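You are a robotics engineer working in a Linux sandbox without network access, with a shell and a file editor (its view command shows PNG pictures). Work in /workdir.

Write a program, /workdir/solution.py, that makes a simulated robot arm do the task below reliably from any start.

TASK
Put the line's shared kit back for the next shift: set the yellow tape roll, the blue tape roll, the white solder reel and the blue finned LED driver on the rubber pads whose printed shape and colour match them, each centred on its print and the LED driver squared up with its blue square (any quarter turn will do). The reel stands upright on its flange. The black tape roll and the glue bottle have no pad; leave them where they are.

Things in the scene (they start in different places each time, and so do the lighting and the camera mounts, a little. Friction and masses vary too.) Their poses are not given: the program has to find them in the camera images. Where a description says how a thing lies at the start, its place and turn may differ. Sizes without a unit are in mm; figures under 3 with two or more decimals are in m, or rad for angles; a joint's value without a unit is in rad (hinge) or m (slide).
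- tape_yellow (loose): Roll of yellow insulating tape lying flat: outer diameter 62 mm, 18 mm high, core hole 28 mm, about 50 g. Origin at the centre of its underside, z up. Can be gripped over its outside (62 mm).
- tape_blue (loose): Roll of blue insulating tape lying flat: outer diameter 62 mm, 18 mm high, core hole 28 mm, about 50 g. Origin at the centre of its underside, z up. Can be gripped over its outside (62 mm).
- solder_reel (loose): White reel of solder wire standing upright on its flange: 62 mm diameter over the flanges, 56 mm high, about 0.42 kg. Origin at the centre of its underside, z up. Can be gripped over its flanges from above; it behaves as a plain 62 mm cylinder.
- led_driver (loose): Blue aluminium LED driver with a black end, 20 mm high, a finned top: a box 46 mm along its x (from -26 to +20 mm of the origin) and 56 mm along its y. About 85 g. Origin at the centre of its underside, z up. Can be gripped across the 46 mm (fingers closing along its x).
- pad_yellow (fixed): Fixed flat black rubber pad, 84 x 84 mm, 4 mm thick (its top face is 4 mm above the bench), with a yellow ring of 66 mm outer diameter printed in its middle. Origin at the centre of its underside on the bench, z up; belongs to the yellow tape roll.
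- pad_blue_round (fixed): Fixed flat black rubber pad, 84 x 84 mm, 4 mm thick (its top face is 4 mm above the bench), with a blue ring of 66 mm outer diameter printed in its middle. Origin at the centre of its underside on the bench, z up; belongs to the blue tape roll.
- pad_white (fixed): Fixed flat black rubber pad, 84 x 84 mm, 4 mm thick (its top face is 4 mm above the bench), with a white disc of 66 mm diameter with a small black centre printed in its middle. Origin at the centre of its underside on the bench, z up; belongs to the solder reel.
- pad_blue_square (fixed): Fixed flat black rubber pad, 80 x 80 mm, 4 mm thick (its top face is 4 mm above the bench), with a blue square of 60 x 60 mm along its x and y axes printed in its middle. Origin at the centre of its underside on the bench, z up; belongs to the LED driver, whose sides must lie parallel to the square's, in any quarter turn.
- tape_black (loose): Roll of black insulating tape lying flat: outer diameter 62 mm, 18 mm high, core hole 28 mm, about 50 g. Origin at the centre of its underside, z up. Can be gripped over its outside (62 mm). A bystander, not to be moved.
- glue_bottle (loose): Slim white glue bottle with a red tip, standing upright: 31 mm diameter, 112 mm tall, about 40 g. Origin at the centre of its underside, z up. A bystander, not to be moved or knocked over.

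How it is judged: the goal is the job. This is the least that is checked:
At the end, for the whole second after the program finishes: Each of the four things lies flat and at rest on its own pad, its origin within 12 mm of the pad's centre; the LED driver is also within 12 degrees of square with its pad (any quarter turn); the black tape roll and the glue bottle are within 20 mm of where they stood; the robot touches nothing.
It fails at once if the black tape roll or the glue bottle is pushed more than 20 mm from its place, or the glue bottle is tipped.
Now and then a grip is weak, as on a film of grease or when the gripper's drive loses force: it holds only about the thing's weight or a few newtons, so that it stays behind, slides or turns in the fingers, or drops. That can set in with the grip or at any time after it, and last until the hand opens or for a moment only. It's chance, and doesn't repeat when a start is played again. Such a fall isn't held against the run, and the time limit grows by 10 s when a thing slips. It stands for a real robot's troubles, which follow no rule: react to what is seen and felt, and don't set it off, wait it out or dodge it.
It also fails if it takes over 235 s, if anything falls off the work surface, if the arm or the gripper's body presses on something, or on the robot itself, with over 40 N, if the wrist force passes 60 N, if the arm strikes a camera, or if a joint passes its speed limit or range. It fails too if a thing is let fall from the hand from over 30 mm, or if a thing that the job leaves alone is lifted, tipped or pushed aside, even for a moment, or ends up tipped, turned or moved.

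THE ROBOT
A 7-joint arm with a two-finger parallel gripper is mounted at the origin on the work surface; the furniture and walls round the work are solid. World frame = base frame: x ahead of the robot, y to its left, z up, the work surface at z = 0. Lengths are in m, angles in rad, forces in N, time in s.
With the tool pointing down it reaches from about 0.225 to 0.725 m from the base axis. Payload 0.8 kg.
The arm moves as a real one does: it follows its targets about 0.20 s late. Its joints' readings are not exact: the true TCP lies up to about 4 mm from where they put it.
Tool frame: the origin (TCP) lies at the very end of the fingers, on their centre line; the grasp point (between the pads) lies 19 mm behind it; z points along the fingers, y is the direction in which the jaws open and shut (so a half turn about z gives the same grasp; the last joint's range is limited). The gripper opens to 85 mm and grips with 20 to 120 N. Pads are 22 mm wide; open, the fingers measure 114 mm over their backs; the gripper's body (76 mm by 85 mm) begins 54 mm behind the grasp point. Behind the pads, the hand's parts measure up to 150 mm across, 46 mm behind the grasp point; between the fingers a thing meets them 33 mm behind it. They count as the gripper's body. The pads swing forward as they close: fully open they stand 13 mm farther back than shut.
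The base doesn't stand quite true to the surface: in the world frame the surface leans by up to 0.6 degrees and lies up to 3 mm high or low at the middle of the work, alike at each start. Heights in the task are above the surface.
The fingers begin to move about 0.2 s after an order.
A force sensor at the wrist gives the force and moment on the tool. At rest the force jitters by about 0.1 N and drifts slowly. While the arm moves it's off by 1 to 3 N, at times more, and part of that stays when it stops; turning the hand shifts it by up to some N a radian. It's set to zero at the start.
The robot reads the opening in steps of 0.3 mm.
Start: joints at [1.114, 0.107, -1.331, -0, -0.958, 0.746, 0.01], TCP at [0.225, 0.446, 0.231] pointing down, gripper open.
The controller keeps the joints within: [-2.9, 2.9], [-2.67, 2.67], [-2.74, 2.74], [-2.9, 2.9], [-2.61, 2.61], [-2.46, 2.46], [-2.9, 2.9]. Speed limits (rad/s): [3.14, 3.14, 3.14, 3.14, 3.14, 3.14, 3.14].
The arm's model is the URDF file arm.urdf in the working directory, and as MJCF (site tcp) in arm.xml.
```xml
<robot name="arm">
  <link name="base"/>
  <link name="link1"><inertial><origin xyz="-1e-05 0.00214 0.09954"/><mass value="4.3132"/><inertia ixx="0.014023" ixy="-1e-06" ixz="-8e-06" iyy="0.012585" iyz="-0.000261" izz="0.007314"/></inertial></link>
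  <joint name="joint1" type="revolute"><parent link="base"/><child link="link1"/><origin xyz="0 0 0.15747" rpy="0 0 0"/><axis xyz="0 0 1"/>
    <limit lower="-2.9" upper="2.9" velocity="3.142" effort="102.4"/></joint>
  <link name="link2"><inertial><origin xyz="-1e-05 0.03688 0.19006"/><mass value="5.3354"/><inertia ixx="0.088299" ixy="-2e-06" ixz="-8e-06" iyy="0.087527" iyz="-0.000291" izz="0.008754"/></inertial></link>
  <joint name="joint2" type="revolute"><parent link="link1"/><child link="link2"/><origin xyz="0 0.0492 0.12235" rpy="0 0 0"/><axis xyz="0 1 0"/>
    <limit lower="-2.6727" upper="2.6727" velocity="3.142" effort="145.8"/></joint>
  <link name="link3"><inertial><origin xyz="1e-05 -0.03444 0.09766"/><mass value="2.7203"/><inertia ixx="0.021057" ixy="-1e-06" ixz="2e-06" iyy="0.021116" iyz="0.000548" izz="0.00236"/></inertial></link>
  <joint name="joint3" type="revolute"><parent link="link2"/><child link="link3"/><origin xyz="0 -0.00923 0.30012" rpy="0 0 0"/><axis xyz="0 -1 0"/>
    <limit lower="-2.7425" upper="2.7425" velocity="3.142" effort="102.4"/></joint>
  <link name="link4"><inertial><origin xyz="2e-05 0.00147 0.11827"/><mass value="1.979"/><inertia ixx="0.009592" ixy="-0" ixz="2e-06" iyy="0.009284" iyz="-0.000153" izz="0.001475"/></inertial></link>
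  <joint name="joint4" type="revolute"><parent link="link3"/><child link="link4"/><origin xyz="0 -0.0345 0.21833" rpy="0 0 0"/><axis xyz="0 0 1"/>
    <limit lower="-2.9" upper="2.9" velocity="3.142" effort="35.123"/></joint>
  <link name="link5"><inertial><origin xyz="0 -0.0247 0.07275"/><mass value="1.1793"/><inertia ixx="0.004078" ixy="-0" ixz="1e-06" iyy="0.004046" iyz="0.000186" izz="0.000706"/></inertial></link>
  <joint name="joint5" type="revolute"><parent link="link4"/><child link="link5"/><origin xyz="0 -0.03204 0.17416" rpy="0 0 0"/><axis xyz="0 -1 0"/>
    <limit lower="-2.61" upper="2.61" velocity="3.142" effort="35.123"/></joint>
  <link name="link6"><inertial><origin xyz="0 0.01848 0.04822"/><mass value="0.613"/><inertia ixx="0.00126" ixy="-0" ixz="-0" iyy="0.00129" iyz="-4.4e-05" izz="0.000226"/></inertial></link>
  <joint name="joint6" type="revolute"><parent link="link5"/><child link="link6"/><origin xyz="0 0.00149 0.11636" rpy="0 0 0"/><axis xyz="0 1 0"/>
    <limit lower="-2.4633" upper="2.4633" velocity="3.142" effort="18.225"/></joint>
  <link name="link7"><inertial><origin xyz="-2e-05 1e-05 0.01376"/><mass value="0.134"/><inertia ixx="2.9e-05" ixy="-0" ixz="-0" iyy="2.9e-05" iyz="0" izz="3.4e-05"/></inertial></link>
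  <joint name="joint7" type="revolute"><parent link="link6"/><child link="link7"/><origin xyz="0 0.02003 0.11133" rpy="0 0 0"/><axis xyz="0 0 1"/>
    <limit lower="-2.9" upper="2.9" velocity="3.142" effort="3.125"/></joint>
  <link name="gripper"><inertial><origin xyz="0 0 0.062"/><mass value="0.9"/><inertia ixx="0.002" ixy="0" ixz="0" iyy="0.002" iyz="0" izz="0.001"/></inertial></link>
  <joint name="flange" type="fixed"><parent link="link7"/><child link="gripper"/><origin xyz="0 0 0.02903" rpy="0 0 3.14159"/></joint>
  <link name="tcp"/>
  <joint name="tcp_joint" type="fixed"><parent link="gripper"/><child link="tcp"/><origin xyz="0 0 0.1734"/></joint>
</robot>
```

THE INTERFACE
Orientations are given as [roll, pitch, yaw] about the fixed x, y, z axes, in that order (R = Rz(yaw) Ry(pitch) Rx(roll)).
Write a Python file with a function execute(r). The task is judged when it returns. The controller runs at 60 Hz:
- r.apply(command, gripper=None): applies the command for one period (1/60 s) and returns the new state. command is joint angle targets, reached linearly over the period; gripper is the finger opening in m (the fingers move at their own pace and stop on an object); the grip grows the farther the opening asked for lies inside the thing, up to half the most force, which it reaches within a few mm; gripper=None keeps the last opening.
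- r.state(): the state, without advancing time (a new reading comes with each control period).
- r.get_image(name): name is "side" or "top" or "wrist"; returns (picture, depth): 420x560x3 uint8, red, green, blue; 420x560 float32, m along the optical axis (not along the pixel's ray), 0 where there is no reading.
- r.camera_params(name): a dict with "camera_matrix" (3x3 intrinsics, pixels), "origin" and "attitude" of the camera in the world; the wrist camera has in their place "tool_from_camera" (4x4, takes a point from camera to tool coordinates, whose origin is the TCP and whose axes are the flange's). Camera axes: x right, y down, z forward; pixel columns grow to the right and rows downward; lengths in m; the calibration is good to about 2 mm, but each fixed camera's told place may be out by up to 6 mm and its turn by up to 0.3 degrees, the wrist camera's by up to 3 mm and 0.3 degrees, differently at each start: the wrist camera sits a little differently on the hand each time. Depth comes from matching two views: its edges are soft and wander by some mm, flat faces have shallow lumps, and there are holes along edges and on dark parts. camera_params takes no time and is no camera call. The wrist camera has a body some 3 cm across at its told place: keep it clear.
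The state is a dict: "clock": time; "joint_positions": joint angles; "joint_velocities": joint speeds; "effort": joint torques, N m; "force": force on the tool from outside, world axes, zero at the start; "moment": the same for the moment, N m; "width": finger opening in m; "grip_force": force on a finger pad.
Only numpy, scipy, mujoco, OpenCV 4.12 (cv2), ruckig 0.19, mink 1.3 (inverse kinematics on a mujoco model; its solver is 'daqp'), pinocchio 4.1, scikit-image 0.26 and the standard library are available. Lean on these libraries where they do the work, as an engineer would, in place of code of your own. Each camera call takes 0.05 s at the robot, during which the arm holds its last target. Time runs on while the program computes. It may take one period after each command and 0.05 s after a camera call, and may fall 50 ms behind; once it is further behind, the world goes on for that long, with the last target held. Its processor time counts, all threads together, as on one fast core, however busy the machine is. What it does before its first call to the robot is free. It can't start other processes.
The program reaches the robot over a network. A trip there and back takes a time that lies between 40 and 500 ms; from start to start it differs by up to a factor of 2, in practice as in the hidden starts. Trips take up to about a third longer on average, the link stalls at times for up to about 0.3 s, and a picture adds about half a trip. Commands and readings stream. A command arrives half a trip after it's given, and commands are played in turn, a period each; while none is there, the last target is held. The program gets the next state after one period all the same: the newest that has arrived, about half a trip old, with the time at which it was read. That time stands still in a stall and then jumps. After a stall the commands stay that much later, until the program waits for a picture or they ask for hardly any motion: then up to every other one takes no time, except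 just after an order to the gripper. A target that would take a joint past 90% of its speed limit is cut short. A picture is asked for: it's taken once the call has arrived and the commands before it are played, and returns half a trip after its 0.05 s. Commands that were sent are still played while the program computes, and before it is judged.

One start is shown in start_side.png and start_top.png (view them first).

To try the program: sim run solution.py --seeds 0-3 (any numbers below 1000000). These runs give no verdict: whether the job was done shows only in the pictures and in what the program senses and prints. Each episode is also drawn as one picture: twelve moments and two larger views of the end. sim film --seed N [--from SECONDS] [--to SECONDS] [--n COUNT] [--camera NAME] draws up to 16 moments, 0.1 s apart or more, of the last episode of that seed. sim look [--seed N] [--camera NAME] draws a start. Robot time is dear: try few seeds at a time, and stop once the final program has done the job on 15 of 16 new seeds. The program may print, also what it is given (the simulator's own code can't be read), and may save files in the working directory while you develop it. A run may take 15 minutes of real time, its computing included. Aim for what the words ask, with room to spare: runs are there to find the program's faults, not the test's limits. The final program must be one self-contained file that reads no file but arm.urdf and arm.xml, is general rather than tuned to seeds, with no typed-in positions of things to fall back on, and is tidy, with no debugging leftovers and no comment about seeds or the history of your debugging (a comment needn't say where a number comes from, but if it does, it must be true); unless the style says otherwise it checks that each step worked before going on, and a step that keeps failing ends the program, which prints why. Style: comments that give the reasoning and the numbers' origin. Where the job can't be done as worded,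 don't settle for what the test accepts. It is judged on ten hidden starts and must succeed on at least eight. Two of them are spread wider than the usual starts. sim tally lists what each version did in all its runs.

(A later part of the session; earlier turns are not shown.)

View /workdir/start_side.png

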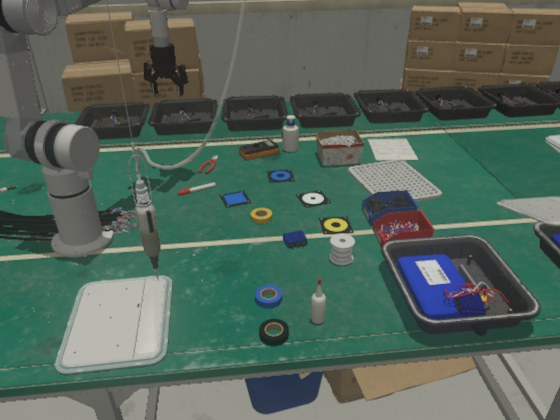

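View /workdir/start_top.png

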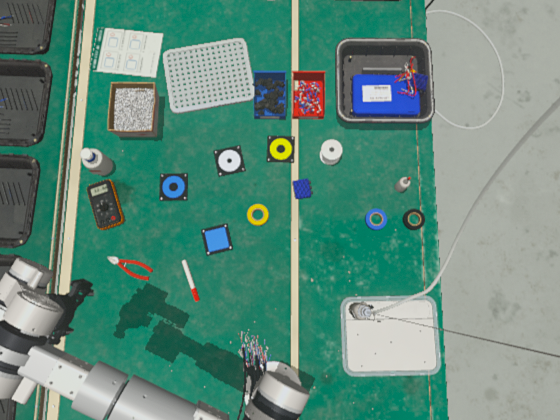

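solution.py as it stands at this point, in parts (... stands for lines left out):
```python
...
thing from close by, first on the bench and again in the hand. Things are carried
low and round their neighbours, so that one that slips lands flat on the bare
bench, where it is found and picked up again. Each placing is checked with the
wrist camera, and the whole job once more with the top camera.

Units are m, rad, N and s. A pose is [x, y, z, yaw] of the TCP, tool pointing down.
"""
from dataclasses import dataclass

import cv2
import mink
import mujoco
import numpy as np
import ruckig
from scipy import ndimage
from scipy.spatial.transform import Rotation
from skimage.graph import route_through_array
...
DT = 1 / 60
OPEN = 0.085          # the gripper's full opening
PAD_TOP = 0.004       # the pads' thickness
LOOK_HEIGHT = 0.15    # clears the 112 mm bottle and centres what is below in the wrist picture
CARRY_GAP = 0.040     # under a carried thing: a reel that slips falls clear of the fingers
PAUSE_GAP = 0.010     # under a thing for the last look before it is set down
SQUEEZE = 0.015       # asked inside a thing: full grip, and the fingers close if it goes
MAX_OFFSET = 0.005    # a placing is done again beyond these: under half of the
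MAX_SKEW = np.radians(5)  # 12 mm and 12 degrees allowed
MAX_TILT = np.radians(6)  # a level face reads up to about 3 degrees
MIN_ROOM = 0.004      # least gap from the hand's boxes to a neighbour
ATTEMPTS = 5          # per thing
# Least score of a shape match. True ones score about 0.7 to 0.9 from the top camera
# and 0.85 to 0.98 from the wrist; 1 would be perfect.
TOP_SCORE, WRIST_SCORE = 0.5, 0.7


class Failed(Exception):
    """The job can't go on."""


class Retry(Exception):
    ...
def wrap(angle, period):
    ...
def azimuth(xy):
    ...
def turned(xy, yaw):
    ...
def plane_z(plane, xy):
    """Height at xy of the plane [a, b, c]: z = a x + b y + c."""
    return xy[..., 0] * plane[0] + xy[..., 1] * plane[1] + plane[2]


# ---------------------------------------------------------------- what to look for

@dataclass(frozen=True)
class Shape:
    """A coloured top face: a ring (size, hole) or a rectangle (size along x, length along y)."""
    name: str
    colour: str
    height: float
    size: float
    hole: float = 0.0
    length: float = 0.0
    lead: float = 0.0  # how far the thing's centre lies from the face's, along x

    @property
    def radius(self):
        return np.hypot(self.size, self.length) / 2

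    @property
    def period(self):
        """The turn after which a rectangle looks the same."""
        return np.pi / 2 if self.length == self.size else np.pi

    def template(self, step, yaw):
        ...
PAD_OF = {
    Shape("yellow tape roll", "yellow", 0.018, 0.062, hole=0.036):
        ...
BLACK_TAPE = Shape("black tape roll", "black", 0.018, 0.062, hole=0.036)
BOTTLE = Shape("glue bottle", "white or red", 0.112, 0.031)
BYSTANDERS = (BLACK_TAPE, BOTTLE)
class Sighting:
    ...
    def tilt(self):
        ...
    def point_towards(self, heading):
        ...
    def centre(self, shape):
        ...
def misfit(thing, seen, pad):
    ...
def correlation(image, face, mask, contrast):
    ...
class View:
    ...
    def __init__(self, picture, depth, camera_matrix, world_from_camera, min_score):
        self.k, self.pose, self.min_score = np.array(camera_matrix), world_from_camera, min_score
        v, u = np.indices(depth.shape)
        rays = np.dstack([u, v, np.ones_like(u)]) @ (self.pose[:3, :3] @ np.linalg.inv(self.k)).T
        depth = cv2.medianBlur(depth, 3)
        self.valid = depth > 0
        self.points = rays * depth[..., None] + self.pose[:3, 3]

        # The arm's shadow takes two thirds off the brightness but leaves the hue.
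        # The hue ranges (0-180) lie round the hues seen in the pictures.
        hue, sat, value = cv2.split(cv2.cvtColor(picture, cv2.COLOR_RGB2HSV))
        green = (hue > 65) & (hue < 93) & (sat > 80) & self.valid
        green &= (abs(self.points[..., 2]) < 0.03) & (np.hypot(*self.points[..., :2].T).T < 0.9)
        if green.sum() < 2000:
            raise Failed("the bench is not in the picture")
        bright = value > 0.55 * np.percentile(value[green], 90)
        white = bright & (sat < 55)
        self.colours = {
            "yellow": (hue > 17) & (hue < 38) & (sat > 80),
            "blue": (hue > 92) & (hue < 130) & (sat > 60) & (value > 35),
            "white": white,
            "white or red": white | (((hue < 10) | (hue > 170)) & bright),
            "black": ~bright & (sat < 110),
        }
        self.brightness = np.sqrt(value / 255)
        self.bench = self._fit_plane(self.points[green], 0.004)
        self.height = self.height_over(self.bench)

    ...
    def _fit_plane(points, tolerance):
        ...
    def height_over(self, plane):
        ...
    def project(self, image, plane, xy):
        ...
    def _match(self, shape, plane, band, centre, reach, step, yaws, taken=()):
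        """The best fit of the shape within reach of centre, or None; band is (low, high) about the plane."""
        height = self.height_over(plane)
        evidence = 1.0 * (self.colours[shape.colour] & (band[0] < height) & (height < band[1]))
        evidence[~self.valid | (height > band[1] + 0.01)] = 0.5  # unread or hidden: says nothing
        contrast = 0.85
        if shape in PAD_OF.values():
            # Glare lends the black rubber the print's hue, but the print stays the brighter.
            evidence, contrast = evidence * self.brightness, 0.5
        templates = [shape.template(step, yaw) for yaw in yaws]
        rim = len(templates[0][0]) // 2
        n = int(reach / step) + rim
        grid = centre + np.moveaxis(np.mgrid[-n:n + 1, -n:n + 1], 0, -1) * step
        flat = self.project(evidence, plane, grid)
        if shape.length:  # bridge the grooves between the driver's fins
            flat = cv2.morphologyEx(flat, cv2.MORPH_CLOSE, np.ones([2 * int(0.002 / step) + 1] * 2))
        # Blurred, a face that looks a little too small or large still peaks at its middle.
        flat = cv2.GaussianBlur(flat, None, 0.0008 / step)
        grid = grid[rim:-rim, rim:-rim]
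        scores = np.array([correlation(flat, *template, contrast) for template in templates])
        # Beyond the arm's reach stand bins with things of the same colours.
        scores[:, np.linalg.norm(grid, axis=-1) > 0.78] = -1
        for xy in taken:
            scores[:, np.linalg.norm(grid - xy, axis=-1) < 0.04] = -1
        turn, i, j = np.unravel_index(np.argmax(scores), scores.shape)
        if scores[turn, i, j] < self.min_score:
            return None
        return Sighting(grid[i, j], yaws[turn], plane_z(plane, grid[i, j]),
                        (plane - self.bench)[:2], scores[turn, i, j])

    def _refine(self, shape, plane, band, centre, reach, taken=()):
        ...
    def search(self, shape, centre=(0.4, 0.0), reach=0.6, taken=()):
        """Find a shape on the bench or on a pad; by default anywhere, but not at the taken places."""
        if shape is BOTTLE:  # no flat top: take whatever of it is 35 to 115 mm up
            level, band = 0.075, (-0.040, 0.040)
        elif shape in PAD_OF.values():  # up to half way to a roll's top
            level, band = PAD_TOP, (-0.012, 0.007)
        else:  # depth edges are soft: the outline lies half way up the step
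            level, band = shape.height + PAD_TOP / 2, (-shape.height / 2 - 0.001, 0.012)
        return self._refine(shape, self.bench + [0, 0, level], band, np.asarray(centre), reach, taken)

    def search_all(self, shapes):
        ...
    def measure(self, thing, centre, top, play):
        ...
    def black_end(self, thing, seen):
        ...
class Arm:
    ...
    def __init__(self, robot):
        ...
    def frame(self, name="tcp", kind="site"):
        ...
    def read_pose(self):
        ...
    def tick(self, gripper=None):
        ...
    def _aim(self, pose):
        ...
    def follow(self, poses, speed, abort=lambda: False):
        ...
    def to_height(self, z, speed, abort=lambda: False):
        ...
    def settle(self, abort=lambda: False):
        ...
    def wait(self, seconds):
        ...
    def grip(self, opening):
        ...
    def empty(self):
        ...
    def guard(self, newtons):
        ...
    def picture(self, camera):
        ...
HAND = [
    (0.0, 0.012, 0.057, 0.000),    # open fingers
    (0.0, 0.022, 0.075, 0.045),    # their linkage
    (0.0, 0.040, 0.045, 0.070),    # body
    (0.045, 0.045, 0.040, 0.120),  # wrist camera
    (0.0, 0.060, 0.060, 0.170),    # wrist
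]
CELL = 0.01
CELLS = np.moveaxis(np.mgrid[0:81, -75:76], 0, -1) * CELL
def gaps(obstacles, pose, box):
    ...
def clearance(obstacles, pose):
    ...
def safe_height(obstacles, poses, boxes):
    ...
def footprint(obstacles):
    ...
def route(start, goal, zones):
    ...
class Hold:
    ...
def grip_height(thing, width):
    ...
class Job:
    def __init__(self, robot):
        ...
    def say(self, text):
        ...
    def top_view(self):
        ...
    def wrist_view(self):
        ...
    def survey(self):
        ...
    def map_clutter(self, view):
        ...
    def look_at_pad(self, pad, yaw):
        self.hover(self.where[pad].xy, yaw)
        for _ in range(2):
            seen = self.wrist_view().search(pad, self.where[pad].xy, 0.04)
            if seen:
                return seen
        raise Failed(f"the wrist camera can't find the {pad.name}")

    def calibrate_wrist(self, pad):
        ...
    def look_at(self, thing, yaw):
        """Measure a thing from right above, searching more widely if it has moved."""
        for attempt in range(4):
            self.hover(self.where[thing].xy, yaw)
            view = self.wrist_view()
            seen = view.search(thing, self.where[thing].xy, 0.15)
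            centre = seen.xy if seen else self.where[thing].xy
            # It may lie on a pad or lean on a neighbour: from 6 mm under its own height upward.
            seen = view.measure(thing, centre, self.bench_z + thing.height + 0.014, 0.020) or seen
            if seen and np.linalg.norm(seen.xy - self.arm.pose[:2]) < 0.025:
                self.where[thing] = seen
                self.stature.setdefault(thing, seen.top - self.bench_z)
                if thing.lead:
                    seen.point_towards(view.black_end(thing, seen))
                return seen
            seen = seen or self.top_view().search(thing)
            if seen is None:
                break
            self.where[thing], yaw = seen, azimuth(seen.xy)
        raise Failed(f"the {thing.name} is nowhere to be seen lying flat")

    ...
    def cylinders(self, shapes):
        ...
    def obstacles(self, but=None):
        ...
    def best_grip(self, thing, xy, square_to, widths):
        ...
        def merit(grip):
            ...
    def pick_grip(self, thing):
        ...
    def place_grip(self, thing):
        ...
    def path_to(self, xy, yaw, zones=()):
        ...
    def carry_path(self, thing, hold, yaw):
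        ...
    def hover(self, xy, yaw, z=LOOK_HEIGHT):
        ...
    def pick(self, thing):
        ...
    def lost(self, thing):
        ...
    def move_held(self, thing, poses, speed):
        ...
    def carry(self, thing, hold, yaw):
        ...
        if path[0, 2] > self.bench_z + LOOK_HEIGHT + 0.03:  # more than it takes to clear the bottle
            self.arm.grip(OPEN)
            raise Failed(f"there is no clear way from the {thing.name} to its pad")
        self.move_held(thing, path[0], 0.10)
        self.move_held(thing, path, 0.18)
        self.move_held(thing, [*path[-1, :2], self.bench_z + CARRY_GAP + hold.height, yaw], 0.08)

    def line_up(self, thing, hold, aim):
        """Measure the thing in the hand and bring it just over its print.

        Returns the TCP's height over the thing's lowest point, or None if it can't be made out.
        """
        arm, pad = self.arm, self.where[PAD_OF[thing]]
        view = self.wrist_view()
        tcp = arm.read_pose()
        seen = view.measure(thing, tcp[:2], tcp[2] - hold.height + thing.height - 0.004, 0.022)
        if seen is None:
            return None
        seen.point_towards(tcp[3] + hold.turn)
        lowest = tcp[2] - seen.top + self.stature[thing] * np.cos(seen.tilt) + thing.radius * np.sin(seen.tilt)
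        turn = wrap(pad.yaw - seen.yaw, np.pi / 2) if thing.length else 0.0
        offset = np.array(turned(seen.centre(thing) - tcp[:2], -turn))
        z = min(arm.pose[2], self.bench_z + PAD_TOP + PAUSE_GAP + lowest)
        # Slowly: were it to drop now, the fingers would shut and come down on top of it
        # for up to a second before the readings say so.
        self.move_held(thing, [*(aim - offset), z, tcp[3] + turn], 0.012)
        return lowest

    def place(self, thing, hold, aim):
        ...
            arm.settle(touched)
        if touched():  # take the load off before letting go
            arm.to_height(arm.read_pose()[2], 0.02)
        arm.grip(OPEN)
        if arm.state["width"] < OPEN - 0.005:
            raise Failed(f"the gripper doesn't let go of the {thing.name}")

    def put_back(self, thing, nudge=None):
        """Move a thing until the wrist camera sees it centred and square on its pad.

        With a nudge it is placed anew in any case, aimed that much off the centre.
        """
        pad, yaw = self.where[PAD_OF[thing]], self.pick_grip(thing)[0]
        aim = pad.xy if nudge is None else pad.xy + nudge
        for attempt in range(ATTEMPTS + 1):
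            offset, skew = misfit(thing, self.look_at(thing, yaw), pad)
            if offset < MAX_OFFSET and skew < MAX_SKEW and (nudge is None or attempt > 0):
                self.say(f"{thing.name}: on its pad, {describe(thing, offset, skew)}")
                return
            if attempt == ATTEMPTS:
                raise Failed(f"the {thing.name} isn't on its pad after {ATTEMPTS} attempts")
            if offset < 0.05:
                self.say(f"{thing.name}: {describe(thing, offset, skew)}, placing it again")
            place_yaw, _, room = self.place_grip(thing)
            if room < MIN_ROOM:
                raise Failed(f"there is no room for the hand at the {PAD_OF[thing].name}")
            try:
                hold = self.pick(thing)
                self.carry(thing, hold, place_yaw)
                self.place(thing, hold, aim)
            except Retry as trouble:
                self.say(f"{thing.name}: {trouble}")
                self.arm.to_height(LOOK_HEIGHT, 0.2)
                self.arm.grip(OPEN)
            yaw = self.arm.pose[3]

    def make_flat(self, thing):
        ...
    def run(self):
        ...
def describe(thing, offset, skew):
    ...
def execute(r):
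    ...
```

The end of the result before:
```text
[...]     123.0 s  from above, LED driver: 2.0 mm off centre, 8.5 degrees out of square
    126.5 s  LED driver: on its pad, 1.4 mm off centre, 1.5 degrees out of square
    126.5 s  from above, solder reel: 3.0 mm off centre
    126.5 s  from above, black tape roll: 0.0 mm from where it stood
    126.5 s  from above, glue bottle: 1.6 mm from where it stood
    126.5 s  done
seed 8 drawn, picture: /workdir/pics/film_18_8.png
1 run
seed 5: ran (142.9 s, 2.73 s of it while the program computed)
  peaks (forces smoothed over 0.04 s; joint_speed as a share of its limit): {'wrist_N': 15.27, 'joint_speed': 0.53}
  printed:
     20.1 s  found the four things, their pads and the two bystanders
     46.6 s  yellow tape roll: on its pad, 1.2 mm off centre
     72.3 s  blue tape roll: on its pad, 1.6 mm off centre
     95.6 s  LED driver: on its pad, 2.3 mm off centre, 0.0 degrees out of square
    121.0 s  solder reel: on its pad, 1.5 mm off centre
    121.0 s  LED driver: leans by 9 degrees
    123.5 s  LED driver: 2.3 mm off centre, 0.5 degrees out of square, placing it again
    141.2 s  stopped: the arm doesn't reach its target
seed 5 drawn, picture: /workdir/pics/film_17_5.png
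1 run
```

```bash
cd /workdir; sim film --seed 5 --from 123 --to 141 --n 16 --camera wrist
```

```text
picture: /workdir/pics/part_1_5.png
```

View /workdir/pics/part_1_5.png

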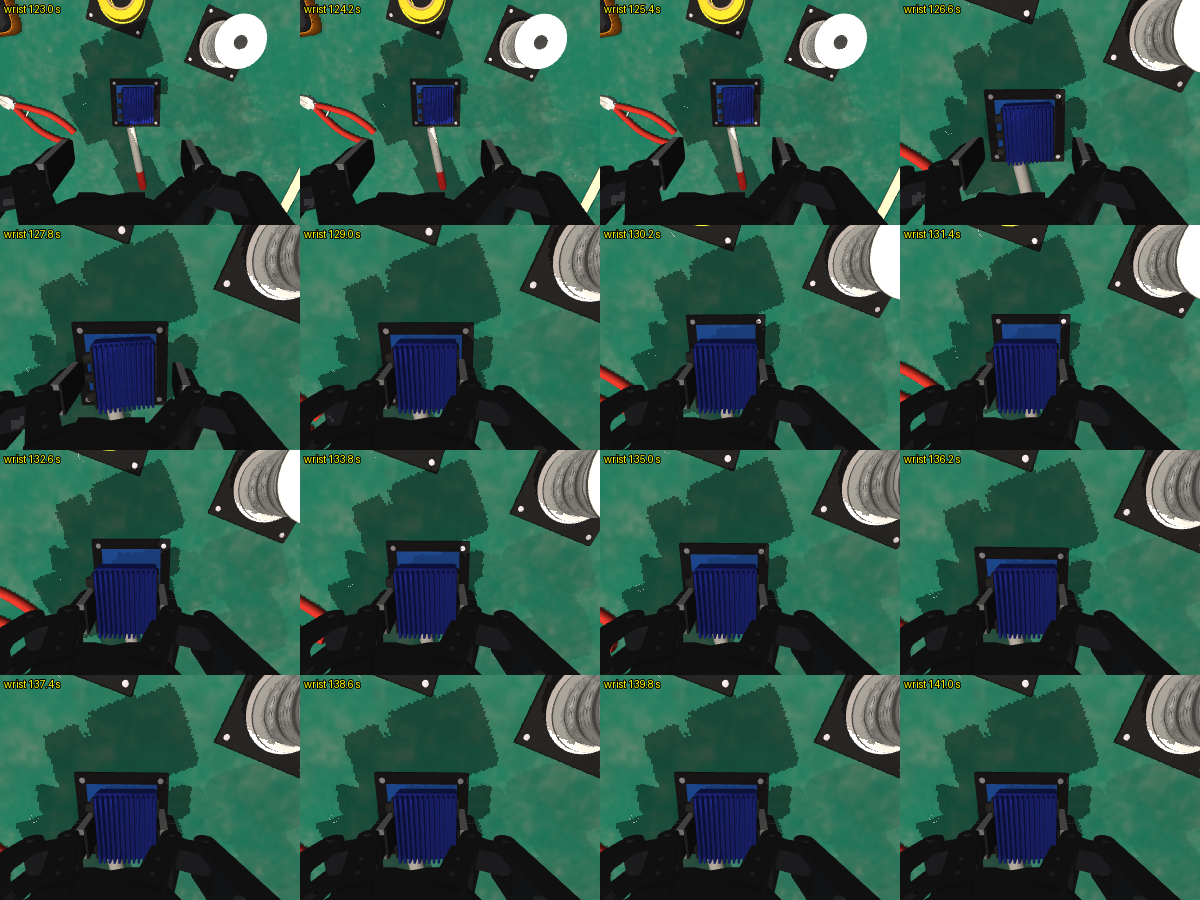

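```bash
cd /workdir; python3 - <<'E'
s=open('solution.py').read()
def rp(a,b):
    global s
    assert s.count(a)==1,a
    s=s.replace(a,b)
a=s.index("    def line_up(");b=s.index("    def put_back(")
s=s[:a]+'''    def lower(self, thing, pose, speed):
        """Lower a gripped thing towards the pose; True if it comes to rest on something first."""
        arm = self.arm
        touched, resting = arm.guard(4.0), arm.guard(2.0)

        def stop():
            return self.lost(thing) or touched()

        for _ in range(3):
            if arm.follow(pose, speed, stop) and arm.settle(stop):
                break
            arm.wait(0.3)  # a real touch lasts, a jolt in the reading doesn't
            if self.lost(thing):
                raise Retry("it slipped out of the fingers")
            if resting():
                return True
        return False

    def landing_pose(self, thing, hold, aim):
        """Measure the thing in the hand: the pose at which it would touch the pad, centred on aim."""
        view, pad = self.wrist_view(), self.where[PAD_OF[thing]]
        tcp, pad_z = self.arm.read_pose(), self.bench_z + PAD_TOP
        seen = view.measure(thing, tcp[:2], tcp[2] - hold.height + thing.height - 0.004, 0.022)
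        if seen is None:
            self.say(f"{thing.name}: can't be made out in the hand, setting it down by touch")
            return np.r_[self.arm.pose[:2], pad_z + hold.height, self.arm.pose[3]]
        seen.point_towards(tcp[3] + hold.turn)
        lowest = seen.top - self.stature[thing] * np.cos(seen.tilt) - thing.radius * np.sin(seen.tilt)
        turn = wrap(pad.yaw - seen.yaw, np.pi / 2) if thing.length else 0.0
        offset = np.array(turned(seen.centre(thing) - tcp[:2], -turn))
        return np.r_[aim - offset, pad_z + tcp[2] - lowest, tcp[3] + turn]

    def place(self, thing, hold, aim):
        """Set a held thing down on the pad below, its centre at aim, and let go."""
        arm = self.arm
        # The arm gives about 1 mm for 3 N and its readings come up to a second late. So go
        # slowly (were the thing to drop, the fingers would shut and come down on top of it),
        # look again in case it has slid, and creep to only 2 mm past the expected touch.
        for gap, speed in [(PAUSE_GAP, 0.012), (-0.002, 0.006)]:
            if self.lower(thing, self.landing_pose(thing, hold, aim) + [0, 0, gap, 0], speed):
                arm.to_height(arm.read_pose()[2], 0.02)  # take the load off before letting go
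                break
        arm.grip(OPEN)
        if arm.state["width"] < OPEN - 0.005:
            raise Failed(f"the gripper doesn't let go of the {thing.name}")

'''+s[b:]
rp("for attempt in range(4):","for _ in range(4):")
rp("(np.hypot(*self.points[..., :2].T).T < 0.9)","(np.linalg.norm(self.points[..., :2], axis=-1) < 0.9)")
rp("and 0.85 to 0.98","and 0.8 to 0.98")
rp('''MAX_OFFSET = 0.005    # a placing is done again beyond these: under half of the
MAX_SKEW = np.radians(5)  # 12 mm and 12 degrees allowed
MAX_TILT = np.radians(6)  # a level face reads up to about 3 degrees
MIN_ROOM = 0.004      # least gap from the hand's boxes to a neighbour
ATTEMPTS = 5          # per thing
''','''MIN_ROOM = 0.004      # least gap from the hand's boxes to a neighbour
ATTEMPTS = 5          # per thing
# A placing is done again beyond these, which are under half the 12 mm and 12 degrees allowed.
MAX_OFFSET, MAX_SKEW = 0.005, np.radians(5)
MAX_TILT = np.radians(6)  # a level face reads up to about 3 degrees
''')
open('solution.py','w').write(s)
E
python3 -m pyflakes solution.py 2>&1 | head; sim run solution.py --seeds 200-203
```

```text
seed 200: ran (122.86 s, 2.51 s of it while the program computed)
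  peaks (forces smoothed over 0.04 s; joint_speed as a share of its limit): {'wrist_N': 8.42, 'joint_speed': 0.53}
  printed:
     19.4 s  found the four things, their pads and the two bystanders
     43.3 s  yellow tape roll: on its pad, 0.5 mm off centre
     63.7 s  blue tape roll: on its pad, 0.5 mm off centre
     93.3 s  LED driver: on its pad, 0.5 mm off centre, 0.0 degrees out of square
    117.2 s  solder reel: on its pad, 1.4 mm off centre
    121.2 s  from above, yellow tape roll: 0.7 mm off centre
    121.2 s  from above, blue tape roll: 1.1 mm off centre
    121.2 s  from above, LED driver: 1.9 mm off centre, 0.0 degrees out of square
    121.2 s  from above, solder reel: 1.1 mm off centre
    121.2 s  from above, black tape roll: 1.1 mm from where it stood
    121.2 s  from above, glue bottle: 1.0 mm from where it stood
    121.2 s  done
seed 201: ran (124.3 s, 2.24 s of it while the program computed)
  peaks (forces smoothed over 0.04 s; joint_speed as a share of its limit): {'wrist_N': 9.98, 'joint_speed': 0.53}
  printed:
     20.2 s  found the four things, their pads and the two bystanders
     45.2 s  yellow tape roll: on its pad, 1.4 mm off centre
     68.8 s  blue tape roll: on its pad, 1.5 mm off centre
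     94.6 s  LED driver: on its pad, 1.7 mm off centre, 1.0 degrees out of square
    118.3 s  solder reel: on its pad, 1.5 mm off centre
    122.6 s  from above, yellow tape roll: 2.2 mm off centre
    122.6 s  from above, blue tape roll: 0.7 mm off centre
    122.6 s  from above, LED driver: 2.5 mm off centre, 1.0 degrees out of square
    122.6 s  from above, solder reel: 3.0 mm off centre
    122.6 s  from above, black tape roll: 0.7 mm from where it stood
    122.6 s  from above, glue bottle: 0.7 mm from where it stood
    122.6 s  done
seed 202: ran (124.09 s, 2.55 s of it while the program computed)
  peaks (forces smoothed over 0.04 s; joint_speed as a share of its limit): {'wrist_N': 13.37, 'joint_speed': 0.53}
  printed:
     19.1 s  found the four things, their pads and the two bystanders
     27.1 s  yellow tape roll: it slipped out of the fingers
     46.8 s  yellow tape roll: on its pad, 1.0 mm off centre
     67.5 s  blue tape roll: on its pad, 0.9 mm off centre
     95.6 s  LED driver: on its pad, 1.4 mm off centre, 0.0 degrees out of square
    118.6 s  solder reel: on its pad, 1.4 mm off centre
    122.4 s  from above, yellow tape roll: 2.2 mm off centre
    122.4 s  from above, blue tape roll: 2.2 mm off centre
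    122.4 s  from above, LED driver: 2.3 mm off centre, 2.5 degrees out of square
    122.4 s  from above, solder reel: 1.5 mm off centre
    122.4 s  from above, black tape roll: 0.0 mm from where it stood
    122.4 s  from above, glue bottle: 2.2 mm from where it stood
    122.4 s  done
seed 203: ran (7.3 s, 1.01 s of it while the program computed)
  peaks (forces smoothed over 0.04 s; joint_speed as a share of its limit): {'wrist_N': 0.71, 'joint_speed': 0.32}
  printed:
      5.8 s  stopped: the wrist camera can't find the yellow ring pad
seed 200 drawn, picture: /workdir/pics/film_22_200.png
seed 201 drawn, picture: /workdir/pics/film_22_201.png
seed 202 drawn, picture: /workdir/pics/film_22_202.png
seed 203 drawn, picture: /workdir/pics/film_22_203.png
4 run
```

```bash
cd /workdir; cat solution.py tail.py > dev.py; sim run dev.py --seeds 203 | tee o.txt; cat > t6.py <<'E'
import pickle,numpy as np,cv2,sys,re
exec(open('solution.py').read().replace("        if scores[turn, i, j] < self.min_score:","        print(shape.name,scores[turn,i,j],grid[i,j]);DBG.append(flat)\n        if scores[turn, i, j] < self.min_score:"))
DBG=[]
P,_=pickle.load(open(re.search(r'd/r\d+.pkl',open('o.txt').read())[0],'rb'))
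class R:
    def state(s): return P[0][3]
    def apply(s,q,g=None): return P[0][3]
    def get_image(s,n): return P[0][1]
    def camera_params(s,n): return P[0][2]
j=Job(R())
try: j.survey()
except Failed: pass
a=j.arm;n,(im,d),p,st=P[-1];a.state=st;v=View(im,d,p['camera_matrix'],a.frame()@p['tool_from_camera'],0)
v.search(list(PAD_OF.values())[0],a.read_pose()[:2],.04)
print(cv2.cvtColor(im,cv2.COLOR_RGB2HSV)[198,205:310:5].T)
cv2.imwrite('m.png',np.hstack([P[0][1][0][...,::-1],im[...,::-1],cv2.cvtColor(cv2.resize((DBG[-1]*255).astype('u1'),(420,420)),cv2.COLOR_GRAY2BGR)]))
E
python3 t6.py
```

View /workdir/m.png

```text
seed 203: ran (7.28 s, 0.97 s of it while the program computed)
  peaks (forces smoothed over 0.04 s; joint_speed as a share of its limit): {'wrist_N': 0.68, 'joint_speed': 0.32}
  printed:
      5.8 s  stopped: the wrist camera can't find the yellow ring pad
    d/r15641728.pkl
seed 203 drawn, picture: /workdir/pics/film_23_203.png
1 run
yellow tape roll 0.7947059 [ 0.564 -0.21 ]
yellow tape roll 0.7826312 [ 0.565 -0.21 ]
blue tape roll 0.8257567 [ 0.36  -0.292]
blue tape roll 0.8167042 [ 0.3605 -0.2915]
LED driver 0.83361614 [ 0.454 -0.162]
LED driver 0.8323782 [ 0.4535 -0.162 ]
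solder reel 0.8016955 [ 0.596 -0.078]
solder reel 0.7708189 [ 0.595 -0.078]
yellow ring pad 0.8862889 [0.468 0.174]
yellow ring pad 0.8792042 [0.469 0.174]
blue ring pad 0.87695825 [0.686 0.164]
blue ring pad 0.86315566 [0.686  0.1645]
blue square pad 0.8932854 [0.58  0.046]
blue square pad 0.88311815 [0.58   0.0455]
white disc pad 0.8814221 [0.45  0.058]
white disc pad 0.8743417 [0.4505 0.0575]
black tape roll 0.7214942 [ 0.588 -0.328]
black tape roll 0.69099987 [ 0.5885 -0.328 ]
glue bottle 0.8608961 [ 0.474 -0.362]
glue bottle 0.85390353 [ 0.4735 -0.3625]
yellow ring pad 0.6534681 [0.47099742 0.1639965 ]
yellow ring pad 0.63903266 [0.47099742 0.1629965 ]
[[ 76  22  21  23  30  30  30  30  30  20  19  19  19  30  30  30  30  30
   20  19  20]
 [124  88 101 170 146 144 147 144 145 131 131 129 132 146 145 146 145 146
  110 105  91]
 [167  90  96 202 255 255 255 255 255 117 121 121 129 255 255 255 255 255
  100  95  90]]
```

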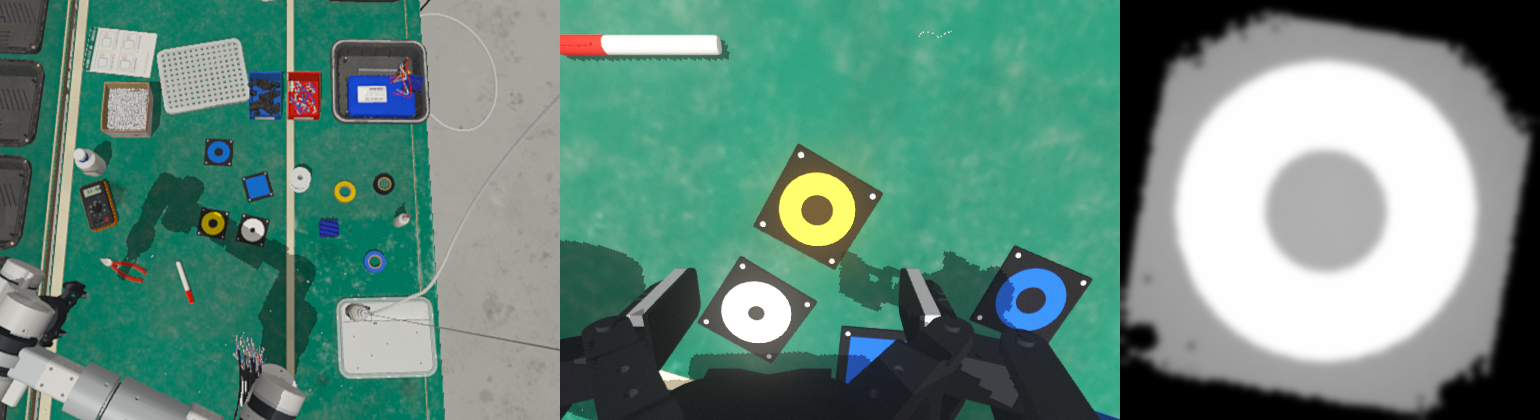

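```bash
cd /workdir; python3 - <<'E'
s=open('solution.py').read()
s=s.replace("evidence * self.brightness, 0.5","evidence * self.brightness, 0.25").replace("white = bright & (sat < 55)","white = bright & (sat < 75)")
open('solution.py','w').write(s)
E
cat > st.py <<'E'
import pickle,numpy as np,cv2,glob,collections,sys
exec(open('solution.py').read())
class R:
    def state(s): return {'joint_positions':np.zeros(7)}
a=Arm(R())
def glare(im):
    f=im.astype('f4');b=cv2.GaussianBlur(f*(f.max(-1,keepdims=True)>235),None,25);return f+.45*b
fx={'same':lambda i:i,'dark':lambda i:i*.55,'bright':lambda i:i*1.45,'warm':lambda i:i*[1.12,1,.85],'cool':lambda i:i*[.87,1,1.15],'glare':glare}
k=sys.argv[1:];res=collections.defaultdict(list)
ALL=[*PAD_OF,*PAD_OF.values(),*BYSTANDERS]
for f in sorted(glob.glob('d/r*.pkl')):
    P,_=pickle.load(open(f,'rb'))
    for idx,(n,(im,d),p,st) in enumerate(P):
        a.state=st;tcp=a.read_pose()
        if n=='top':
            if idx: continue
            T=np.eye(4);T[:3,:3]=Rotation.from_euler('xyz',p['attitude']).as_matrix();T[:3,3]=p['origin']
        else: T=a.frame()@p['tool_from_camera']
        def V(e): return View(np.clip(fx[e](im),0,255).astype('u1'),d,p['camera_matrix'],T,0.)
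        v0=V('same')
        if n=='top':
            ref=v0.search_all(ALL)
            for e in k:
                v=V(e);g=v.search_all(ALL)
                for s in ALL:
                    o=v.search(s,taken=[x.xy for x in g.values()]);res[e,'top',s.name].append((g[s].score,np.linalg.norm(g[s].xy-ref[s].xy),o.score if o else 0))
            continue
        if idx<=6: fn=lambda v,s:v.search(s,tcp[:2],.03);S=list(PAD_OF.values());tag='pad'
        elif tcp[2]>.14: fn=lambda v,s:v.measure(s,tcp[:2],plane_z(v.bench,tcp)+s.height+.014,.02);S=list(PAD_OF);tag='bench'
        else: fn=lambda v,s:v.measure(s,tcp[:2],tcp[2]-grip_height(s,s.size)+s.height-.004,.022);S=list(PAD_OF);tag='hand'
        c=[(fn(v0,s),s) for s in S];r0,s=max([x for x in c if x[0]],key=lambda x:x[0].score)
        for e in k:
            r=fn(V(e),s);res[e,tag,s.name].append((r.score,np.linalg.norm(r.xy-r0.xy),0) if r else (0,0,0))
for key in sorted(res):
    x=np.array(res[key]);print('%-7s%-6s%-18s n=%2d min %.2f maxshift %.1f rival %.2f'%(*key,len(x),x[:,0].min(),x[:,1].max()*1e3,x[:,2].max()))
E
export OMP_NUM_THREADS=1 OPENBLAS_NUM_THREADS=1; python3 st.py same glare > s1 & python3 st.py dark >s2 & python3 st.py bright > s3 & python3 st.py warm cool > s4; wait; cat s1 s2 s3 s4
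```

```text
glare  bench LED driver         n=22 min 0.93 maxshift 0.5 rival 0.00
glare  bench blue tape roll     n=17 min 0.91 maxshift 0.0 rival 0.00
glare  bench solder reel        n=15 min 0.93 maxshift 0.0 rival 0.00
glare  bench yellow tape roll   n=19 min 0.89 maxshift 0.7 rival 0.00
glare  hand  LED driver         n=24 min 0.80 maxshift 1.0 rival 0.00
glare  hand  blue tape roll     n=16 min 0.88 maxshift 0.5 rival 0.00
glare  hand  solder reel        n=14 min 0.77 maxshift 0.0 rival 0.00
glare  hand  yellow tape roll   n=18 min 0.86 maxshift 0.5 rival 0.00
glare  pad   blue ring pad      n=18 min 0.82 maxshift 0.7 rival 0.00
glare  pad   blue square pad    n=11 min 0.89 maxshift 0.7 rival 0.00
glare  pad   white disc pad     n=15 min 0.81 maxshift 0.5 rival 0.00
glare  pad   yellow ring pad    n=17 min 0.87 maxshift 0.5 rival 0.00
glare  top   LED driver         n=11 min 0.80 maxshift 0.0 rival 0.35
glare  top   black tape roll    n=11 min 0.61 maxshift 0.0 rival 0.39
glare  top   blue ring pad      n=11 min 0.85 maxshift 0.0 rival 0.56
glare  top   blue square pad    n=11 min 0.87 maxshift 0.0 rival 0.70
glare  top   blue tape roll     n=11 min 0.79 maxshift 0.5 rival 0.24
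glare  top   glue bottle        n=11 min 0.71 maxshift 0.0 rival 0.54
glare  top   solder reel        n=11 min 0.75 maxshift 0.0 rival 0.35
glare  top   white disc pad     n=11 min 0.86 maxshift 0.0 rival 0.49
glare  top   yellow ring pad    n=11 min 0.84 maxshift 0.0 rival 0.56
glare  top   yellow tape roll   n=11 min 0.78 maxshift 0.5 rival 0.24
same   bench LED driver         n=22 min 0.94 maxshift 0.0 rival 0.00
same   bench blue tape roll     n=17 min 0.91 maxshift 0.0 rival 0.00
same   bench solder reel        n=15 min 0.93 maxshift 0.0 rival 0.00
same   bench yellow tape roll   n=19 min 0.93 maxshift 0.0 rival 0.00
same   hand  LED driver         n=24 min 0.80 maxshift 0.0 rival 0.00
same   hand  blue tape roll     n=16 min 0.88 maxshift 0.0 rival 0.00
same   hand  solder reel        n=14 min 0.77 maxshift 0.0 rival 0.00
same   hand  yellow tape roll   n=18 min 0.89 maxshift 0.0 rival 0.00
same   pad   blue ring pad      n=18 min 0.85 maxshift 0.0 rival 0.00
same   pad   blue square pad    n=11 min 0.89 maxshift 0.0 rival 0.00
same   pad   white disc pad     n=15 min 0.95 maxshift 0.0 rival 0.00
same   pad   yellow ring pad    n=17 min 0.86 maxshift 0.0 rival 0.00
same   top   LED driver         n=11 min 0.80 maxshift 0.0 rival 0.35
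same   top   black tape roll    n=11 min 0.61 maxshift 0.0 rival 0.39
same   top   blue ring pad      n=11 min 0.85 maxshift 0.0 rival 0.56
same   top   blue square pad    n=11 min 0.87 maxshift 0.0 rival 0.70
same   top   blue tape roll     n=11 min 0.79 maxshift 0.0 rival 0.24
same   top   glue bottle        n=11 min 0.71 maxshift 0.0 rival 0.54
same   top   solder reel        n=11 min 0.75 maxshift 0.0 rival 0.35
same   top   white disc pad     n=11 min 0.87 maxshift 0.0 rival 0.49
same   top   yellow ring pad    n=11 min 0.85 maxshift 0.0 rival 0.56
same   top   yellow tape roll   n=11 min 0.78 maxshift 0.0 rival 0.24
dark   bench LED driver         n=22 min 0.93 maxshift 0.7 rival 0.00
dark   bench blue tape roll     n=17 min 0.91 maxshift 0.0 rival 0.00
dark   bench solder reel        n=15 min 0.93 maxshift 0.0 rival 0.00
dark   bench yellow tape roll   n=19 min 0.93 maxshift 0.5 rival 0.00
dark   hand  LED driver         n=24 min 0.77 maxshift 0.7 rival 0.00
dark   hand  blue tape roll     n=16 min 0.88 maxshift 0.0 rival 0.00
dark   hand  solder reel        n=14 min 0.78 maxshift 0.0 rival 0.00
dark   hand  yellow tape roll   n=18 min 0.88 maxshift 0.0 rival 0.00
dark   pad   blue ring pad      n=18 min 0.84 maxshift 0.5 rival 0.00
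dark   pad   blue square pad    n=11 min 0.93 maxshift 0.7 rival 0.00
dark   pad   white disc pad     n=15 min 0.95 maxshift 0.0 rival 0.00
dark   pad   yellow ring pad    n=17 min 0.87 maxshift 0.5 rival 0.00
dark   top   LED driver         n=11 min 0.80 maxshift 0.7 rival 0.35
dark   top   black tape roll    n=11 min 0.61 maxshift 0.0 rival 0.39
dark   top   blue ring pad      n=11 min 0.86 maxshift 0.5 rival 0.51
dark   top   blue square pad    n=11 min 0.88 maxshift 0.5 rival 0.69
dark   top   blue tape roll     n=11 min 0.80 maxshift 0.5 rival 0.24
dark   top   glue bottle        n=11 min 0.71 maxshift 0.0 rival 0.54
dark   top   solder reel        n=11 min 0.75 maxshift 0.0 rival 0.35
dark   top   white disc pad     n=11 min 0.87 maxshift 0.5 rival 0.40
dark   top   yellow ring pad    n=11 min 0.85 maxshift 0.0 rival 0.51
dark   top   yellow tape roll   n=11 min 0.77 maxshift 0.5 rival 0.24
bright bench LED driver         n=22 min 0.94 maxshift 0.7 rival 0.00
bright bench blue tape roll     n=17 min 0.88 maxshift 0.0 rival 0.00
bright bench solder reel        n=15 min 0.93 maxshift 0.0 rival 0.00
bright bench yellow tape roll   n=19 min 0.93 maxshift 1.1 rival 0.00
bright hand  LED driver         n=24 min 0.79 maxshift 0.5 rival 0.00
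bright hand  blue tape roll     n=16 min 0.88 maxshift 0.5 rival 0.00
bright hand  solder reel        n=14 min 0.77 maxshift 0.0 rival 0.00
bright hand  yellow tape roll   n=18 min 0.88 maxshift 0.7 rival 0.00
bright pad   blue ring pad      n=18 min 0.33 maxshift 19.4 rival 0.00
bright pad   blue square pad    n=11 min 0.74 maxshift 0.7 rival 0.00
bright pad   white disc pad     n=15 min 0.95 maxshift 0.5 rival 0.00
bright pad   yellow ring pad    n=17 min 0.77 maxshift 0.5 rival 0.00
bright top   LED driver         n=11 min 0.80 maxshift 0.5 rival 0.35
bright top   black tape roll    n=11 min 0.61 maxshift 0.0 rival 0.40
bright top   blue ring pad      n=11 min 0.82 maxshift 0.5 rival 0.56
bright top   blue square pad    n=11 min 0.84 maxshift 0.5 rival 0.71
bright top   blue tape roll     n=11 min 0.78 maxshift 0.5 rival 0.24
bright top   glue bottle        n=11 min 0.71 maxshift 0.5 rival 0.54
bright top   solder reel        n=11 min 0.75 maxshift 0.0 rival 0.35
bright top   white disc pad     n=11 min 0.83 maxshift 0.5 rival 0.53
bright top   yellow ring pad    n=11 min 0.81 maxshift 0.0 rival 0.56
bright top   yellow tape roll   n=11 min 0.77 maxshift 0.5 rival 0.24
cool   bench LED driver         n=22 min 0.89 maxshift 0.7 rival 0.00
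cool   bench blue tape roll     n=17 min 0.92 maxshift 0.0 rival 0.00
cool   bench solder reel        n=15 min 0.93 maxshift 0.5 rival 0.00
cool   bench yellow tape roll   n=19 min 0.91 maxshift 1.1 rival 0.00
cool   hand  LED driver         n=24 min 0.76 maxshift 1.5 rival 0.00
cool   hand  blue tape roll     n=16 min 0.88 maxshift 0.0 rival 0.00
cool   hand  solder reel        n=14 min 0.77 maxshift 0.0 rival 0.00
cool   hand  yellow tape roll   n=18 min 0.89 maxshift 0.7 rival 0.00
cool   pad   blue ring pad      n=18 min 0.89 maxshift 0.7 rival 0.00
cool   pad   blue square pad    n=11 min 0.85 maxshift 0.5 rival 0.00
cool   pad   white disc pad     n=15 min 0.96 maxshift 0.0 rival 0.00
cool   pad   yellow ring pad    n=17 min 0.21 maxshift 18.7 rival 0.00
cool   top   LED driver         n=11 min 0.80 maxshift 1.0 rival 0.58
cool   top   black tape roll    n=11 min 0.65 maxshift 0.7 rival 0.39
cool   top   blue ring pad      n=11 min 0.85 maxshift 0.5 rival 0.42
cool   top   blue square pad    n=11 min 0.83 maxshift 1.1 rival 0.64
cool   top   blue tape roll     n=11 min 0.82 maxshift 0.5 rival 0.38
cool   top   glue bottle        n=11 min 0.71 maxshift 1.1 rival 0.40
cool   top   solder reel        n=11 min 0.77 maxshift 1.1 rival 0.35
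cool   top   white disc pad     n=11 min 0.86 maxshift 0.7 rival 0.53
cool   top   yellow ring pad    n=11 min 0.87 maxshift 0.5 rival 0.55
cool   top   yellow tape roll   n=11 min 0.78 maxshift 1.1 rival 0.24
warm   bench LED driver         n=22 min 0.94 maxshift 0.5 rival 0.00
warm   bench blue tape roll     n=17 min 0.90 maxshift 0.5 rival 0.00
warm   bench solder reel        n=15 min 0.60 maxshift 0.5 rival 0.00
warm   bench yellow tape roll   n=19 min 0.92 maxshift 0.5 rival 0.00
warm   hand  LED driver         n=24 min 0.78 maxshift 0.5 rival 0.00
warm   hand  blue tape roll     n=16 min 0.88 maxshift 0.5 rival 0.00
warm   hand  solder reel        n=14 min 0.19 maxshift 11.9 rival 0.00
warm   hand  yellow tape roll   n=18 min 0.87 maxshift 0.5 rival 0.00
warm   pad   blue ring pad      n=18 min 0.94 maxshift 0.7 rival 0.00
warm   pad   blue square pad    n=11 min 0.93 maxshift 0.7 rival 0.00
warm   pad   white disc pad     n=15 min 0.40 maxshift 0.7 rival 0.00
warm   pad   yellow ring pad    n=17 min 0.89 maxshift 0.5 rival 0.00
warm   top   LED driver         n=11 min 0.81 maxshift 1.0 rival 0.35
warm   top   black tape roll    n=11 min 0.55 maxshift 0.7 rival 0.37
warm   top   blue ring pad      n=11 min 0.87 maxshift 0.5 rival 0.56
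warm   top   blue square pad    n=11 min 0.89 maxshift 0.5 rival 0.70
warm   top   blue tape roll     n=11 min 0.73 maxshift 0.5 rival 0.24
warm   top   glue bottle        n=11 min 0.46 maxshift 634.8 rival 0.48
warm   top   solder reel        n=11 min 0.71 maxshift 1.1 rival 0.35
warm   top   white disc pad     n=11 min 0.86 maxshift 0.5 rival 0.50
warm   top   yellow ring pad    n=11 min 0.84 maxshift 0.0 rival 0.56
warm   top   yellow tape roll   n=11 min 0.77 maxshift 1.0 rival 0.24
```

```bash
cd /workdir; python3 - <<'E'
s=open('solution.py').read()
def rp(a,b,n=1):
    global s
    assert s.count(a)==n,a
    s=s.replace(a,b)
rp("import dataclass","import dataclass, replace")
rp("(sat < 75)","(sat < 100)")
rp('''            "black": ~bright & (sat < 110),
''','''            "black": ~bright & (sat < 110),
            "any": np.ones_like(bright),
''')
rp("shape in PAD_OF.values():","shape.is_pad:",2)
rp('''    @property
    def period''','''    @property
    def is_pad(self):
        return self.height == PAD_TOP

    @property
    def period''')
rp('''            seen = self.wrist_view().search(pad, self.where[pad].xy, 0.04)
            if seen:
                return seen
''','''            # An overexposed print loses its hue. Which pad lies here is known by now,
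            # so its brightness against the rubber will do as well.
            view = self.wrist_view()
            fits = [view.search(shape, self.where[pad].xy, 0.04) for shape in (pad, replace(pad, colour="any"))]
            if any(fits):
                return max(filter(None, fits), key=lambda seen: seen.score)
''')
rp('''True ones score about 0.7 to 0.9 from the top camera
# and 0.8 to 0.98 from the wrist; 1 would be perfect.
TOP_SCORE, WRIST_SCORE = 0.5, 0.7''','''True ones score about 0.6 to 0.9 from the top camera
# and 0.75 or more from the wrist; 1 would be perfect.
TOP_SCORE, WRIST_SCORE = 0.45, 0.6''')
open('solution.py','w').write(s)
s=open('st.py').read()
s=s.replace("fn=lambda v,s:v.search(s,tcp[:2],.03);","fn=lambda v,s:v.search(s,tcp[:2],.03) if v is v0 else max([v.search(x,tcp[:2],.03) for x in (s,replace(s,colour='any'))],key=lambda r:r.score);")
open('st.py','w').write(s)
E
export OMP_NUM_THREADS=1 OPENBLAS_NUM_THREADS=1; python3 st.py same glare > s1 & python3 st.py dark cool >s2 & python3 st.py bright > s3 & python3 st.py warm > s4; wait; cat s1 s2 s3 s4 | grep -E " pad +[a-z]+ (ring|square|disc)|glue|reel|white|black"
```

```text
glare  bench solder reel        n=15 min 0.93 maxshift 0.0 rival 0.00
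glare  hand  solder reel        n=14 min 0.77 maxshift 0.0 rival 0.00
glare  pad   blue ring pad      n=18 min 0.92 maxshift 0.5 rival 0.00
glare  pad   blue square pad    n=11 min 0.89 maxshift 0.5 rival 0.00
glare  pad   white disc pad     n=15 min 0.92 maxshift 0.0 rival 0.00
glare  pad   yellow ring pad    n=17 min 0.91 maxshift 0.5 rival 0.00
glare  top   black tape roll    n=11 min 0.61 maxshift 0.0 rival 0.39
glare  top   glue bottle        n=11 min 0.71 maxshift 0.0 rival 0.56
glare  top   solder reel        n=11 min 0.71 maxshift 0.0 rival 0.35
glare  top   white disc pad     n=11 min 0.86 maxshift 0.0 rival 0.49
same   bench solder reel        n=15 min 0.93 maxshift 0.0 rival 0.00
same   hand  solder reel        n=14 min 0.77 maxshift 0.0 rival 0.00
same   pad   blue ring pad      n=18 min 0.93 maxshift 0.5 rival 0.00
same   pad   blue square pad    n=11 min 0.89 maxshift 0.0 rival 0.00
same   pad   white disc pad     n=15 min 0.95 maxshift 0.0 rival 0.00
same   pad   yellow ring pad    n=17 min 0.94 maxshift 0.5 rival 0.00
same   top   black tape roll    n=11 min 0.61 maxshift 0.0 rival 0.39
same   top   glue bottle        n=11 min 0.71 maxshift 0.0 rival 0.56
same   top   solder reel        n=11 min 0.71 maxshift 0.0 rival 0.35
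same   top   white disc pad     n=11 min 0.87 maxshift 0.0 rival 0.49
cool   bench solder reel        n=15 min 0.93 maxshift 0.0 rival 0.00
cool   hand  solder reel        n=14 min 0.77 maxshift 0.0 rival 0.00
cool   pad   blue ring pad      n=18 min 0.91 maxshift 0.5 rival 0.00
cool   pad   blue square pad    n=11 min 0.86 maxshift 0.5 rival 0.00
cool   pad   white disc pad     n=15 min 0.96 maxshift 0.0 rival 0.00
cool   pad   yellow ring pad    n=17 min 0.93 maxshift 0.5 rival 0.00
cool   top   black tape roll    n=11 min 0.65 maxshift 0.7 rival 0.39
cool   top   glue bottle        n=11 min 0.71 maxshift 0.5 rival 0.54
cool   top   solder reel        n=11 min 0.75 maxshift 0.5 rival 0.35
cool   top   white disc pad     n=11 min 0.86 maxshift 0.5 rival 0.50
dark   bench solder reel        n=15 min 0.93 maxshift 0.0 rival 0.00
dark   hand  solder reel        n=14 min 0.78 maxshift 0.0 rival 0.00
dark   pad   blue ring pad      n=18 min 0.93 maxshift 0.5 rival 0.00
dark   pad   blue square pad    n=11 min 0.93 maxshift 0.7 rival 0.00
dark   pad   white disc pad     n=15 min 0.95 maxshift 0.0 rival 0.00
dark   pad   yellow ring pad    n=17 min 0.94 maxshift 0.5 rival 0.00
dark   top   black tape roll    n=11 min 0.61 maxshift 0.0 rival 0.39
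dark   top   glue bottle        n=11 min 0.71 maxshift 0.5 rival 0.55
dark   top   solder reel        n=11 min 0.71 maxshift 0.0 rival 0.35
dark   top   white disc pad     n=11 min 0.87 maxshift 0.5 rival 0.40
bright bench solder reel        n=15 min 0.93 maxshift 0.0 rival 0.00
bright hand  solder reel        n=14 min 0.77 maxshift 0.0 rival 0.00
bright pad   blue ring pad      n=18 min 0.94 maxshift 0.5 rival 0.00
bright pad   blue square pad    n=11 min 0.91 maxshift 0.7 rival 0.00
bright pad   white disc pad     n=15 min 0.95 maxshift 0.5 rival 0.00
bright pad   yellow ring pad    n=17 min 0.82 maxshift 0.5 rival 0.00
bright top   black tape roll    n=11 min 0.61 maxshift 0.0 rival 0.40
bright top   glue bottle        n=11 min 0.71 maxshift 0.5 rival 0.56
bright top   solder reel        n=11 min 0.71 maxshift 0.0 rival 0.35
bright top   white disc pad     n=11 min 0.83 maxshift 0.5 rival 0.53
warm   bench solder reel        n=15 min 0.93 maxshift 0.0 rival 0.00
warm   hand  solder reel        n=14 min 0.77 maxshift 0.0 rival 0.00
warm   pad   blue ring pad      n=18 min 0.94 maxshift 0.7 rival 0.00
warm   pad   blue square pad    n=11 min 0.93 maxshift 0.7 rival 0.00
warm   pad   white disc pad     n=15 min 0.94 maxshift 0.5 rival 0.00
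warm   pad   yellow ring pad    n=17 min 0.94 maxshift 0.5 rival 0.00
warm   top   black tape roll    n=11 min 0.55 maxshift 0.7 rival 0.37
warm   top   glue bottle        n=11 min 0.70 maxshift 0.5 rival 0.59
warm   top   solder reel        n=11 min 0.71 maxshift 0.5 rival 0.35
warm   top   white disc pad     n=11 min 0.85 maxshift 0.5 rival 0.50
```

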